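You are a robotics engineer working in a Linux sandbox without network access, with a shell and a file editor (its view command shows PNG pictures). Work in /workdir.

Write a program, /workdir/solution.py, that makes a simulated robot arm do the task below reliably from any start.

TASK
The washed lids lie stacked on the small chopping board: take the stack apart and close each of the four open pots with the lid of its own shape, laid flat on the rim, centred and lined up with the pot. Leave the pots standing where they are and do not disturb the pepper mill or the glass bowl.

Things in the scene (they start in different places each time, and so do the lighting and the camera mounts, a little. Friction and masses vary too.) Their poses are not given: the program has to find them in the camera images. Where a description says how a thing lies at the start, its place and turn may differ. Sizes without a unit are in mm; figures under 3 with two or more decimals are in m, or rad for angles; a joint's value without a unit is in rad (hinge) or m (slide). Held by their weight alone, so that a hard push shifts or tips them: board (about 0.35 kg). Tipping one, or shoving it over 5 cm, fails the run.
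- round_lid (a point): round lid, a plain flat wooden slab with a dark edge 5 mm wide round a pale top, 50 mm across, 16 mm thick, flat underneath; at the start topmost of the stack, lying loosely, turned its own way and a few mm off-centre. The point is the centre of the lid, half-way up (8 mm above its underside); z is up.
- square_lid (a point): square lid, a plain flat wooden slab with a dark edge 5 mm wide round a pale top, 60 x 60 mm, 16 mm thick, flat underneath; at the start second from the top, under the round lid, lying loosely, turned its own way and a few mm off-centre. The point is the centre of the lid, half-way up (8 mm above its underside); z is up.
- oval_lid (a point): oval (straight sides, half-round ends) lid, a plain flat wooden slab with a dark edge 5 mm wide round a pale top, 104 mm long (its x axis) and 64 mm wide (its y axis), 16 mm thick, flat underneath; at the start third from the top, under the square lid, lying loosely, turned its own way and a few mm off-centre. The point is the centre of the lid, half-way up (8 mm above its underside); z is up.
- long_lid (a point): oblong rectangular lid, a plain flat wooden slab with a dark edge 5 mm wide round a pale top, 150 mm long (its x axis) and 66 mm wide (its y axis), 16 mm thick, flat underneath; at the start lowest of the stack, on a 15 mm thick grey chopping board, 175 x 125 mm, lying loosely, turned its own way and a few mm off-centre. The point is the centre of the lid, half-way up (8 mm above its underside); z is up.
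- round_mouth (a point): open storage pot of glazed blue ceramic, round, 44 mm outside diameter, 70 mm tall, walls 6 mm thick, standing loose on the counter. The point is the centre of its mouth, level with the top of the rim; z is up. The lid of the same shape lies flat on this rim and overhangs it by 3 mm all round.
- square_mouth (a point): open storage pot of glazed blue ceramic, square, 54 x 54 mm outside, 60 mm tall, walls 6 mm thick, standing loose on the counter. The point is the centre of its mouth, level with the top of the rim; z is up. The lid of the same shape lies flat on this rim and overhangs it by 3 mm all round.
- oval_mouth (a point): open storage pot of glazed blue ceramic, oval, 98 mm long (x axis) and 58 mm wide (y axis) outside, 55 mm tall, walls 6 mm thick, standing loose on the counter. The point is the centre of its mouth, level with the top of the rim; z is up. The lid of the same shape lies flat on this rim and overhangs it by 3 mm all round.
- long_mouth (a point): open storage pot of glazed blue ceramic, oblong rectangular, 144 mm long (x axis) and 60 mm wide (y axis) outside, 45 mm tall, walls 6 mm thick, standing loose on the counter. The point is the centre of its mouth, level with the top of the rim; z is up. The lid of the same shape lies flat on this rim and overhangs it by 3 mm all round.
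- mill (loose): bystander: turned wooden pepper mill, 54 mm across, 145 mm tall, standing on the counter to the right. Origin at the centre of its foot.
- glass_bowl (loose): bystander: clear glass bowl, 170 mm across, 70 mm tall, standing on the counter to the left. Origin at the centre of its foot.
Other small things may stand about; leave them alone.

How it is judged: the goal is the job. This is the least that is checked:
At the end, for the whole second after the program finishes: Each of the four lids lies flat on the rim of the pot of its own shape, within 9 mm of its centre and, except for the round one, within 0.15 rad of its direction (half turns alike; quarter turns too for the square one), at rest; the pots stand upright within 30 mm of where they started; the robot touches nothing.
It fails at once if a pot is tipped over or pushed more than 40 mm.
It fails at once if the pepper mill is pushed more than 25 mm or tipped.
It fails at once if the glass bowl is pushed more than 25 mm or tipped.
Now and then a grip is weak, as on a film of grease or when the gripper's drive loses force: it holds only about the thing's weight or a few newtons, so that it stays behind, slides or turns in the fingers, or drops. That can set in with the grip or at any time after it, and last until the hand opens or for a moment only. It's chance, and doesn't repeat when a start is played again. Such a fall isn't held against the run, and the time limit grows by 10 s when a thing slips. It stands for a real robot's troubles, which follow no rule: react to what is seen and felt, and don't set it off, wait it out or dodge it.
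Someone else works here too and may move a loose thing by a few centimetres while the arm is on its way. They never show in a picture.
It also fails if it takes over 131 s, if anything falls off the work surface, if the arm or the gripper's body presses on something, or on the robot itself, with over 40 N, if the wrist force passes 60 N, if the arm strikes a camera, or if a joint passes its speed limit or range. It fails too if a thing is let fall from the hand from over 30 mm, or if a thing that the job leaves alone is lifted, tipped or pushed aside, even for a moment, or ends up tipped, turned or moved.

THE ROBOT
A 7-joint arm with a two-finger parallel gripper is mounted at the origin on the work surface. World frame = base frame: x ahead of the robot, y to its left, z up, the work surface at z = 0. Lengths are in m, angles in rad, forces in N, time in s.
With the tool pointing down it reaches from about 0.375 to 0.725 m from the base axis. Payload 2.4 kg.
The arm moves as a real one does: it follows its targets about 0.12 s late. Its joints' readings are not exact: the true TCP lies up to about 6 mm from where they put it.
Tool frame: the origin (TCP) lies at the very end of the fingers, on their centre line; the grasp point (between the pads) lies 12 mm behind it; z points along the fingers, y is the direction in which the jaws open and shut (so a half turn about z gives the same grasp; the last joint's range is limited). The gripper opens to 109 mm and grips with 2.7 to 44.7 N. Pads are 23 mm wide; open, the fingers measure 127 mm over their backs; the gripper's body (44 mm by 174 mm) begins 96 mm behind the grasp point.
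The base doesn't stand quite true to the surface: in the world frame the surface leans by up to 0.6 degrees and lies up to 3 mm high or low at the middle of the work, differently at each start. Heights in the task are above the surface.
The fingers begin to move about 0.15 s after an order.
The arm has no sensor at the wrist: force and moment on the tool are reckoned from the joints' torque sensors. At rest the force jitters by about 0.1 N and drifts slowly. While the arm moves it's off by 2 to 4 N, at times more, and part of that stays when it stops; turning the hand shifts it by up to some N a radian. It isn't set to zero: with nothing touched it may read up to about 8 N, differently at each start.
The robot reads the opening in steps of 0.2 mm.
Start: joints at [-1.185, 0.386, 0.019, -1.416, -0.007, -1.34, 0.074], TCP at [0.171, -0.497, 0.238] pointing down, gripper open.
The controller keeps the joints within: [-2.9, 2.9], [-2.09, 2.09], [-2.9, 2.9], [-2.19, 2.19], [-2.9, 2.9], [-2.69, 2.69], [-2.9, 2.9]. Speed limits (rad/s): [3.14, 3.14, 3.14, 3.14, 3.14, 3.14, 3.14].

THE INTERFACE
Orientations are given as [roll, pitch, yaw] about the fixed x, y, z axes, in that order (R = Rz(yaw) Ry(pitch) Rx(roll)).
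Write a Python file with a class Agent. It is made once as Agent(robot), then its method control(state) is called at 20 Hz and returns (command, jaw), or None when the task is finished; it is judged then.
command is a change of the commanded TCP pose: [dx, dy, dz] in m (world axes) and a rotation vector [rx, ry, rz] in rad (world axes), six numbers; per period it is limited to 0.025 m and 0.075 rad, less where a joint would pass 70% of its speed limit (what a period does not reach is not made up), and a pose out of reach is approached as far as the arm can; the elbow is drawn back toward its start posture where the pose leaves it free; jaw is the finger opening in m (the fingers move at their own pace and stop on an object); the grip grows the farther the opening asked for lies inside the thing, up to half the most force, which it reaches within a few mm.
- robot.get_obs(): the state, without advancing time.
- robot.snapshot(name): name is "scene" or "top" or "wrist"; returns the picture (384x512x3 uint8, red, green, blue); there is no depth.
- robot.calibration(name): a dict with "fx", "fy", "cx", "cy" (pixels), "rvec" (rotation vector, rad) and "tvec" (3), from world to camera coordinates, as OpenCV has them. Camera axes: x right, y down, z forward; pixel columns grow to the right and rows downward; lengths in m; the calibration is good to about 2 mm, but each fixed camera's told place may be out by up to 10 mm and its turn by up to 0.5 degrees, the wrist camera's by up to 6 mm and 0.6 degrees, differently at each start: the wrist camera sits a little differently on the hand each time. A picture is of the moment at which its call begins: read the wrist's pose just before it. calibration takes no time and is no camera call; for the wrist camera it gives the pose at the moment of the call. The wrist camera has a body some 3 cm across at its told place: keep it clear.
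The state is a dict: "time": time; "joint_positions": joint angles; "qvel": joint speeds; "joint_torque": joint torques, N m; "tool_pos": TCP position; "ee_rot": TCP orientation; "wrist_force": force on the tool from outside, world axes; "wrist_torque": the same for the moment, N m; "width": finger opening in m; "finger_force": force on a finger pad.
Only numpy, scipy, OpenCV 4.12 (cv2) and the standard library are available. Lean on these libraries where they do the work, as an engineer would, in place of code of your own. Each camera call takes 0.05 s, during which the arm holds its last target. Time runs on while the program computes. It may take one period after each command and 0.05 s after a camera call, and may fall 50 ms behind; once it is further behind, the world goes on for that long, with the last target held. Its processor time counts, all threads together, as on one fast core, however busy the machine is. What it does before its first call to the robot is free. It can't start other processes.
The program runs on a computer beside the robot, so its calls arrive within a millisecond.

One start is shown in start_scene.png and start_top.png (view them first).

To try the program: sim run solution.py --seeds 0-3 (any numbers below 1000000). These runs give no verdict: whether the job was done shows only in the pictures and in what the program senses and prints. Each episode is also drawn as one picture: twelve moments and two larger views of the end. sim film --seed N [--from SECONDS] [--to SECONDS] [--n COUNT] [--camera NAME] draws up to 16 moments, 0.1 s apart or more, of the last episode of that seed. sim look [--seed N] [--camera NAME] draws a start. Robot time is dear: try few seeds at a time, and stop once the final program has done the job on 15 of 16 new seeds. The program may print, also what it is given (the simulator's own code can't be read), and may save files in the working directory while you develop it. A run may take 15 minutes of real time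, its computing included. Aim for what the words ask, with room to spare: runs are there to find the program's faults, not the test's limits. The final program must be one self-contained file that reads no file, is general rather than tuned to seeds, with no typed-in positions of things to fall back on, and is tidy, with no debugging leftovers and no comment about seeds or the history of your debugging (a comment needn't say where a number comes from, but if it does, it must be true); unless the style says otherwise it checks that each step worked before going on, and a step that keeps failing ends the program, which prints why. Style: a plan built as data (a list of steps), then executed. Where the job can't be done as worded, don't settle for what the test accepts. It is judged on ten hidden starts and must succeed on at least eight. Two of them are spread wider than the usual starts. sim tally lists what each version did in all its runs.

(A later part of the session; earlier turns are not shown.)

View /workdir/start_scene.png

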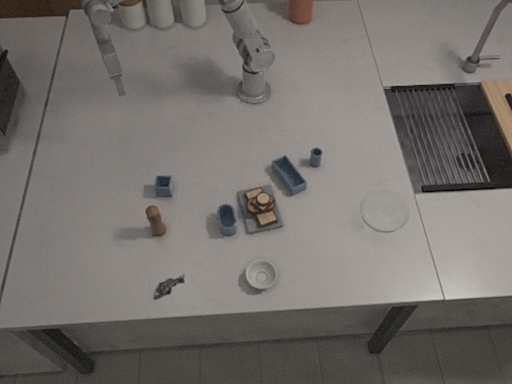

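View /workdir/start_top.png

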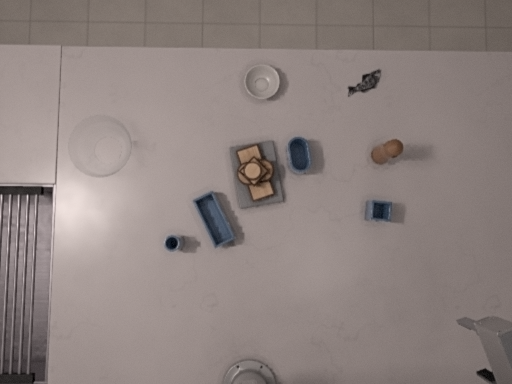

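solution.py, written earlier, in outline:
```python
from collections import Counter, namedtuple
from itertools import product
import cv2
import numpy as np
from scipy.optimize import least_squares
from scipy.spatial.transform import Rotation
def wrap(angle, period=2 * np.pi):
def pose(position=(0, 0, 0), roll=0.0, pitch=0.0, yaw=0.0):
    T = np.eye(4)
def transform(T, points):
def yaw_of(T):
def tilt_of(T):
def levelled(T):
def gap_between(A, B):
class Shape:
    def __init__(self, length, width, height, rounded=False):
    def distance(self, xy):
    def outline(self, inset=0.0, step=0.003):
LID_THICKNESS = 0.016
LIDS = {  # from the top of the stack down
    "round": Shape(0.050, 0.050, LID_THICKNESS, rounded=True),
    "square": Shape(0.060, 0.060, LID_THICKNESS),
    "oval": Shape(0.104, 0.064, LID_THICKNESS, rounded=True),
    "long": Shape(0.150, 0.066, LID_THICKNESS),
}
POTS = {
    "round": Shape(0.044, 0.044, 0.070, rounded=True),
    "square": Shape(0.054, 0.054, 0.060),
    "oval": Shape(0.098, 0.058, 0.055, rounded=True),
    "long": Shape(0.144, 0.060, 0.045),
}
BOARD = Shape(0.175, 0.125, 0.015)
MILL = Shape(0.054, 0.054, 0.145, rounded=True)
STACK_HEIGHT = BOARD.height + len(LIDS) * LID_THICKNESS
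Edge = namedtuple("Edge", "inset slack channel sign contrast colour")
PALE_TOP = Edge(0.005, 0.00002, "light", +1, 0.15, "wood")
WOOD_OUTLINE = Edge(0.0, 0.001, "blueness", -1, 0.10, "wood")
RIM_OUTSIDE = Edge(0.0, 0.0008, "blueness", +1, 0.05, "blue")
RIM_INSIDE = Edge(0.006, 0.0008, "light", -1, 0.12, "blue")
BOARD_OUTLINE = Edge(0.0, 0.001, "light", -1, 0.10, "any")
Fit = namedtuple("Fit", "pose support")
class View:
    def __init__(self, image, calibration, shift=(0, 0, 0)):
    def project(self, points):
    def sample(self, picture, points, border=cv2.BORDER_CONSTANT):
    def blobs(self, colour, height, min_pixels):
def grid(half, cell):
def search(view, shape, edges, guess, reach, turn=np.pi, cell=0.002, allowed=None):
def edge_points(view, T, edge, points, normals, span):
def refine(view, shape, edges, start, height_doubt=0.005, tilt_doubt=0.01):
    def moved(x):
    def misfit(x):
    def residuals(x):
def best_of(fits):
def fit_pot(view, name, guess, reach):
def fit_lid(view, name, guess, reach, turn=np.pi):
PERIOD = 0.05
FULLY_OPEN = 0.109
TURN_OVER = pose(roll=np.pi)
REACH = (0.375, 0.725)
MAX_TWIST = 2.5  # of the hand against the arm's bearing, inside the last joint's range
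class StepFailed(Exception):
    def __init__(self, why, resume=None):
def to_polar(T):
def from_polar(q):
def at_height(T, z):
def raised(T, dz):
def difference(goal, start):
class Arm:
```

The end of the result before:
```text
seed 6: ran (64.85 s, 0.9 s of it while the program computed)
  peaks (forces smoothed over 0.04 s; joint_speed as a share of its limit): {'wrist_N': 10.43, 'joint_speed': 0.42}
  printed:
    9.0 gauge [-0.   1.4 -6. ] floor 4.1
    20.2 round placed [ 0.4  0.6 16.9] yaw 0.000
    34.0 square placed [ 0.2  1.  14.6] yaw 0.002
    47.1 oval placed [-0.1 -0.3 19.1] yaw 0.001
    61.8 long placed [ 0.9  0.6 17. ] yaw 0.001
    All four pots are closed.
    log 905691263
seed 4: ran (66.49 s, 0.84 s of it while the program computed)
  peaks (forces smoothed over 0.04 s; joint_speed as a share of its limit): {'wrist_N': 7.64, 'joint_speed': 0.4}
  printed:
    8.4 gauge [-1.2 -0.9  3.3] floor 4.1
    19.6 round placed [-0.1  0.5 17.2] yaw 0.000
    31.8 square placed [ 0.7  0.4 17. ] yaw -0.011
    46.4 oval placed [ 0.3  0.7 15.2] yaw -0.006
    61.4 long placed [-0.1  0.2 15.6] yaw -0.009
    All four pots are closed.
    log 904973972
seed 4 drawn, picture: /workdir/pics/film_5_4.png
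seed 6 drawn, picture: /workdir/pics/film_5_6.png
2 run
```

```bash
cd /workdir; cat > dev/an.py <<'E'
import sys,pickle; sys.path.insert(0,'.')
from solution import *
np.set_printoptions(precision=1,suppress=True,linewidth=200)
L,TR=pickle.load(open('data/r_%s.pkl'%sys.argv[1],'rb'))
t0,t1=(float(sys.argv[2]),float(sys.argv[3])) if len(sys.argv)>3 else (0,999)
out=[]
for e in L:
    t=e['st']['time']
    if not t0<=t<=t1: continue
    H=pose(e['st']['tool_pos'],*e['st']['ee_rot'])@TURN_OVER
    v=View(e['im'],e['c'],H[:3,:3]@e['shift'] if e['cam']=='wrist' else np.zeros(3))
    im=cv2.convertScaleAbs(e['im'][...,::-1],alpha=1.4); best={}
    for f in e['fits']:
        if f[:2] not in best or f[3]>best[f[:2]][3]: best[f[:2]]=f
    for kind,n,T,s,g in best.values():
        print('%5.1f'%t,e['step'][0],kind,n,'%.2f'%s,T[:3,3]*1e3,'yaw %.3f tilt %.3f'%(yaw_of(T),tilt_of(T)),'d',(T[:3,3]-g[:3,3])*1e3,'hand',(np.linalg.inv(H)@T)[:3,3]*1e3)
        sh=(LIDS if kind=='lid' else POTS)[n]
        for u in v.project(transform(T,sh.outline(0.005 if kind=='lid' else 0,.005)[0])): cv2.circle(im,tuple(np.rint(u).astype(int)),1,(0,255,0),-1)
    im=cv2.resize(im,(384,288),interpolation=cv2.INTER_AREA); cv2.putText(im,'%.1f %s'%(t,' '.join(e['step'])),(5,15),0,.5,(0,255,255),1); out.append(im)
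while len(out)%5: out.append(out[0]*0)
cv2.imwrite('m.png',np.vstack([np.hstack(out[k:k+5]) for k in range(0,len(out),5)]))
prev=None
for s,st,r in TR:
    if s!=prev and s and t0<=st['time']<=t1: print('%s@%.1f(w%.1f f%.0f)'%(s[0],st['time'],st['width']*1e3,st['finger_force']),end=' ')
    prev=s
print()
E
python3 dev/an.py 905691263; python3 dev/an.py 904973972
```

View /workdir/m.png

View /workdir/pics/film_5_4.png

```text
  3.4 gauge lid round 1.00 [456.   14.8  87.9] yaw 0.175 tilt 0.013 d [0.  2.8 8.9] hand [ -1.7   2.9 -26.9]
  5.6 gauge lid round 1.00 [457.8  14.9  89.1] yaw 0.175 tilt 0.003 d [1.7 0.1 1.2] hand [  0.2  -1.6 -26.1]
 10.4 find lid round 1.00 [456.8  15.8  83. ] yaw 0.175 tilt 0.001 d [-0.  -0.1 -0.1] hand [ -2.2  -0.3 -36.8]
 11.3 approach lid round 1.00 [456.9  15.8  83. ] yaw 0.175 tilt 0.004 d [ 0.  -0.1 -0. ] hand [ -0.5  -0.2 -14.9]
 14.3 lift lid round 1.00 [456.5  15.9 130.7] yaw 0.699 tilt 0.018 d [-0.4 -0.1 -0.9] hand [-0.   0.2 12.1]
 15.9 aim lid round 1.00 [644.7  94.5 131.3] yaw 0.786 tilt 0.012 d [0.  0.1 0. ] hand [ 0.   0.2 12.1]
 15.9 aim pot round 0.96 [685.8 141.1  72.2] yaw -0.000 tilt 0.002 d [ 5.8 -2.9 -1.9] hand [ 62.    4.1 -47.1]
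 17.5 lower lid round 1.00 [685.7 141.2 108. ] yaw 0.786 tilt 0.011 d [0.  0.  0.1] hand [ 0.   0.2 12.2]
 19.0 lower lid round 1.00 [686.1 141.3  88.3] yaw 0.788 tilt 0.015 d [-0.  -0.1 -0.1] hand [-0.1  0.2 12. ]
 20.2 release lid round 1.00 [686.1 141.7  89. ] yaw 0.788 tilt 0.004 d [0.  0.4 0.7] hand [  0.4  -0.3 -21.5]
 22.1 find lid square 1.00 [456.5  16.1  66.3] yaw -0.448 tilt 0.012 d [-0.4  0.2 -0.8] hand [ -0.1   1.7 -53.2]
 23.6 approach lid square 1.00 [456.6  16.1  66.4] yaw -0.449 tilt 0.017 d [ 0.1 -0.1  0.1] hand [  0.1  -0.8 -14.3]
 26.7 lift lid square 1.00 [456.2  16.6 131.7] yaw 1.119 tilt 0.016 d [-0.2  0.2  0.1] hand [ 0.2  0.3 13.2]
 29.2 aim lid square 1.00 [ 625.  -226.5  191.8] yaw 0.942 tilt 0.014 d [-0.1 -0.1 -0.5] hand [ 0.   0.2 12.7]
 29.2 aim pot square 0.99 [ 657.2 -177.7   64.1] yaw -0.702 tilt 0.001 d [ 5.2 -5.7 -0. ] hand [  58.4    2.9 -115. ]
 31.1 lower lid square 1.00 [ 656.8 -178.2   99.2] yaw 0.870 tilt 0.014 d [-0.   0.1  0.1] hand [ 0.1  0.3 12.9]
 32.8 lower lid square 1.00 [ 657.3 -177.    78. ] yaw 0.868 tilt 0.015 d [-0. -0. -0.] hand [ 0.1  0.3 12.8]
 34.0 release lid square 1.00 [ 657.4 -176.8   78.6] yaw 0.871 tilt 0.017 d [0.1 0.2 0.7] hand [  0.3   0.1 -20.9]
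 36.0 find lid oval 1.00 [455.1  15.   50.5] yaw 1.689 tilt 0.024 d [-1.8 -0.9 -0.6] hand [ -2.2   1.7 -69.2]
 37.6 approach lid oval 1.00 [455.1  14.8  50.2] yaw 1.688 tilt 0.011 d [ 0.  -0.2 -0.3] hand [ -0.4  -1.1 -14.6]
 40.7 lift lid oval 1.00 [454.9  14.7 131.7] yaw 1.694 tilt 0.007 d [-0.2 -0.1 -0.1] hand [-0.3  0.2 13.2]
 42.6 aim lid oval 1.00 [502.3 338.3 131.8] yaw 2.657 tilt 0.005 d [-0.1  0.  -0.2] hand [-0.2  0.2 13.1]
 42.6 aim pot oval 0.92 [425.7 280.3  56.1] yaw -0.477 tilt 0.003 d [ 5.7  0.3 -3. ] hand [ 40.1  87.3 -62.7]
 44.5 lower lid oval 1.00 [425.  279.8  91.5] yaw 2.665 tilt 0.008 d [0. 0. 0.] hand [-0.3  0.2 13.1]
 45.8 lower lid oval 1.00 [425.6 280.   74.7] yaw 2.662 tilt 0.008 d [ 0.  -0.1 -0.1] hand [-0.3  0.2 13. ]
 47.0 release lid oval 1.00 [425.6 280.   75.2] yaw 2.666 tilt 0.014 d [-0.  -0.   0.5] hand [ -0.4   0.1 -21.3]
 49.2 find lid long 0.93 [458.6  12.4  33.8] yaw 0.152 tilt 0.010 d [ 1.8 -3.5 -1.3] hand [ -3.1  -2.4 -85.5]
 51.9 approach lid long 1.00 [458.3  12.6  33.6] yaw 0.151 tilt 0.021 d [-0.3  0.2 -0.2] hand [ -0.    0.1 -14.7]
 55.2 lift lid long 1.00 [458.6  12.8 132.2] yaw 0.151 tilt 0.009 d [-0.1  0.  -0.2] hand [ 0.4  0.  13. ]
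 57.1 aim lid long 1.00 [ 325.3 -323.4  132.4] yaw -0.278 tilt 0.006 d [-0.   0.  -0.1] hand [ 0.4  0.1 12.9]
 57.1 aim pot long 0.91 [ 391.9 -251.1   46.4] yaw -0.290 tilt 0.007 d [-0.1 -3.1 -2.6] hand [ 44.6  87.9 -73.1]
 59.1 lower lid long 1.00 [ 391.7 -251.4   82.4] yaw -0.289 tilt 0.010 d [-0. -0.  0.] hand [ 0.4  0.  13. ]
 60.5 lower lid long 1.00 [ 392.5 -250.7   63.4] yaw -0.290 tilt 0.012 d [-0.  -0.   0.1] hand [ 0.4 -0.  13. ]
 61.8 release lid long 1.00 [ 392.8 -250.5   63.5] yaw -0.289 tilt 0.010 d [0.3 0.2 0.1] hand [  1.1   0.6 -21.6]
survey@0.0(w108.9 f0) gauge@0.6(w108.9 f0) find@9.0(w0.4 f0) approach@10.4(w68.1 f0) grip@11.3(w68.1 f0) lift@13.1(w49.4 f22) aim@14.3(w49.4 f22) lower@15.9(w49.4 f22) release@19.0(w49.4 f22) find@20.2(w68.1 f0) approach@22.1(w77.9 f0) grip@23.6(w77.9 f0) lift@25.4(w59.9 f22) aim@26.7(w59.9 f22) lower@29.2(w59.9 f22) release@32.8(w59.9 f22) find@34.0(w77.9 f0) approach@36.0(w82.0 f0) grip@37.6(w82.0 f0) lift@39.4(w64.0 f22) aim@40.7(w64.0 f22) lower@42.6(w64.0 f22) release@45.8(w64.0 f22) find@47.0(w82.0 f0) approach@49.2(w84.0 f0) grip@51.9(w84.0 f0) lift@53.8(w65.8 f22) aim@55.2(w65.8 f22) lower@57.1(w65.8 f22) release@60.5(w65.8 f22) park@61.8(w84.0 f0) 
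  3.6 gauge lid round 1.00 [621.2 -33.8  80.8] yaw -0.524 tilt 0.016 d [ 9.2 -5.8  1.8] hand [ 10.7   3.3 -94.4]
  5.7 gauge lid round 1.00 [620.1 -32.2  79.8] yaw -0.524 tilt 0.010 d [-1.   1.5 -1. ] hand [ -0.2   0.8 -35.1]
  9.8 find lid round 1.00 [618.5 -33.6  82.6] yaw -0.524 tilt 0.002 d [-1.2  0.  -0.5] hand [ -2.4  -0.2 -36.9]
 10.8 approach lid round 1.00 [618.7 -33.6  83.1] yaw -0.524 tilt 0.005 d [0.2 0.  0.5] hand [ -0.1  -0.5 -14.3]
 13.8 lift lid round 1.00 [619.1 -33.9 131.1] yaw 0.524 tilt 0.009 d [ 0.1 -0.4 -0.4] hand [ 0.4 -0.4 12.7]
 15.4 aim lid round 1.00 [381.2 -38.8 131.7] yaw 0.525 tilt 0.010 d [-0.   0.   0.1] hand [ 0.4 -0.3 12.8]
 15.4 aim pot round 0.96 [435.   -7.6  72.4] yaw 0.000 tilt 0.003 d [ 7.  -7.6 -1.7] hand [ 62.5  -0.3 -46.5]
 17.0 lower lid round 1.00 [434.9  -8.3 108. ] yaw 0.523 tilt 0.012 d [ 0.  -0.1 -0.1] hand [ 0.4 -0.4 12.7]
 18.3 lower lid round 1.00 [434.9  -7.2  89.6] yaw 0.525 tilt 0.012 d [-0.2 -0.2 -0.5] hand [ 0.1 -0.5 12.2]
 19.5 release lid round 1.00 [434.9  -7.1  89.6] yaw 0.525 tilt 0.007 d [-0.   0.1  0.1] hand [  0.1  -0.7 -22.3]
 21.2 find lid square 1.00 [620.2 -36.9  68.1] yaw 0.125 tilt 0.028 d [ 0.4 -3.3  1. ] hand [ -2.   -3.6 -52. ]
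 22.6 approach lid square 0.96 [620.1 -37.4  67.9] yaw 0.119 tilt 0.070 d [-0.1 -0.5 -0.2] hand [  0.1  -0.6 -14.1]
 25.7 lift lid square 0.93 [618.9 -35.9 130.7] yaw 0.118 tilt 0.036 d [-0.5 -0.2 -1.5] hand [-0.4 -0.1 11.3]
 27.6 aim lid square 1.00 [429.2 264.6 131. ] yaw 1.108 tilt 0.064 d [0.  0.5 0.2] hand [ 0.1  0.1 11.5]
 27.6 aim pot square 0.97 [452.5 320.2  63.4] yaw -0.390 tilt 0.006 d [ 4.5 -3.8 -0.8] hand [ 60.2   4.4 -56.1]
 29.2 lower lid square 1.00 [451.3 319.3  98.7] yaw 1.183 tilt 0.065 d [-0.  0. -0.] hand [ 0.1  0.1 11.5]
 30.6 lower lid square 1.00 [452.7 320.6  82.1] yaw 1.175 tilt 0.047 d [0.1 0.2 0.4] hand [ 0.3  0.1 11.9]
 31.8 release lid square 1.00 [453.2 320.5  80.4] yaw 1.170 tilt 0.012 d [ 0.6 -0.  -1.8] hand [  0.6  -0.5 -24.6]
 34.1 find lid oval 0.99 [622.2 -40.4  49.8] yaw -2.091 tilt 0.024 d [ 2.5 -6.8 -1.3] hand [ -1.7  -7.  -69.7]
 35.8 approach lid oval 0.99 [622.3 -40.1  50.1] yaw -2.095 tilt 0.010 d [0.2 0.2 0.4] hand [ -0.2  -0.4 -14.3]
 39.0 lift lid oval 1.00 [622.  -39.7 131.6] yaw 1.052 tilt 0.006 d [ 0.2 -0.1  0.2] hand [-0.5 -0.3 13.5]
 41.6 aim lid oval 0.96 [ 538.1 -418.7  191.9] yaw 0.605 tilt 0.006 d [ 0.  -0.1 -0.1] hand [-0.5 -0.3 13.4]
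 41.6 aim pot oval 0.95 [ 526.8 -332.8   60. ] yaw 0.575 tilt 0.003 d [  2.8 -12.8   0.9] hand [  38.6   76.8 -118.5]
 43.7 lower lid oval 0.99 [ 527.1 -331.8   95.5] yaw 0.578 tilt 0.014 d [-0.   0.   0.2] hand [-0.5 -0.3 13.7]
 45.2 lower lid oval 0.99 [ 527.1 -332.2   75.4] yaw 0.573 tilt 0.004 d [-0.  -0.  -0.2] hand [-0.6 -0.3 13.4]
 46.4 release lid oval 0.98 [ 527.1 -332.1   75.2] yaw 0.568 tilt 0.011 d [ 0.   0.1 -0.2] hand [ -0.5  -0.5 -20.6]
 48.7 find lid long 1.00 [619.6 -37.   33.8] yaw -0.535 tilt 0.023 d [-0.1 -3.4 -1.3] hand [  -3.7   -1.2 -145.3]
 51.6 approach lid long 0.96 [619.3 -37.3  34.2] yaw -0.541 tilt 0.004 d [-0.3 -0.2  0.4] hand [  0.    0.1 -12.8]
 54.8 lift lid long 0.83 [618.9 -38.  132.6] yaw -0.541 tilt 0.021 d [-0.2 -0.5  0.1] hand [ 0.1 -0.5 13.5]
 56.4 aim lid long 0.96 [584.2  87.2 130.2] yaw 0.476 tilt 0.063 d [ 0.4 -0.1 -3.4] hand [ 0.4 -0.8 10.1]
 56.4 aim pot long 0.94 [588.4 181.8  47.2] yaw 0.442 tilt 0.004 d [ 4.4 -6.2 -1.9] hand [ 46.4  82.  -73. ]
 58.4 lower lid long 0.95 [587.6 181.6  82.6] yaw 0.442 tilt 0.061 d [-0.  0.  0.] hand [ 0.4 -0.8 10.1]
 60.1 lower lid long 0.93 [588.6 181.9  60.8] yaw 0.443 tilt 0.063 d [-0.  -0.1 -0.1] hand [ 0.3 -0.8 10. ]
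 61.3 release lid long 0.96 [588.3 182.1  62.8] yaw 0.432 tilt 0.019 d [-0.3  0.2  2. ] hand [  0.3  -0.6 -22.5]
survey@0.0(w108.9 f0) gauge@0.6(w108.9 f0) find@8.4(w0.4 f0) approach@9.8(w68.1 f0) grip@10.8(w68.1 f0) lift@12.6(w49.4 f22) aim@13.8(w49.4 f22) lower@15.4(w49.4 f22) release@18.3(w49.4 f22) find@19.5(w68.1 f0) approach@21.2(w77.9 f0) grip@22.6(w77.9 f0) lift@24.4(w60.1 f22) aim@25.7(w60.1 f22) lower@27.6(w60.1 f22) release@30.6(w60.1 f22) find@31.8(w77.9 f0) approach@34.1(w82.0 f0) grip@35.8(w82.0 f0) lift@37.6(w64.0 f22) aim@39.0(w64.0 f22) lower@41.6(w64.0 f22) release@45.2(w64.0 f22) find@46.4(w82.0 f0) approach@48.7(w84.0 f0) grip@51.6(w84.0 f0) lift@53.4(w65.8 f22) aim@54.8(w65.8 f22) lower@56.4(w65.8 f22) release@60.1(w65.8 f22) park@61.3(w84.0 f0)
```

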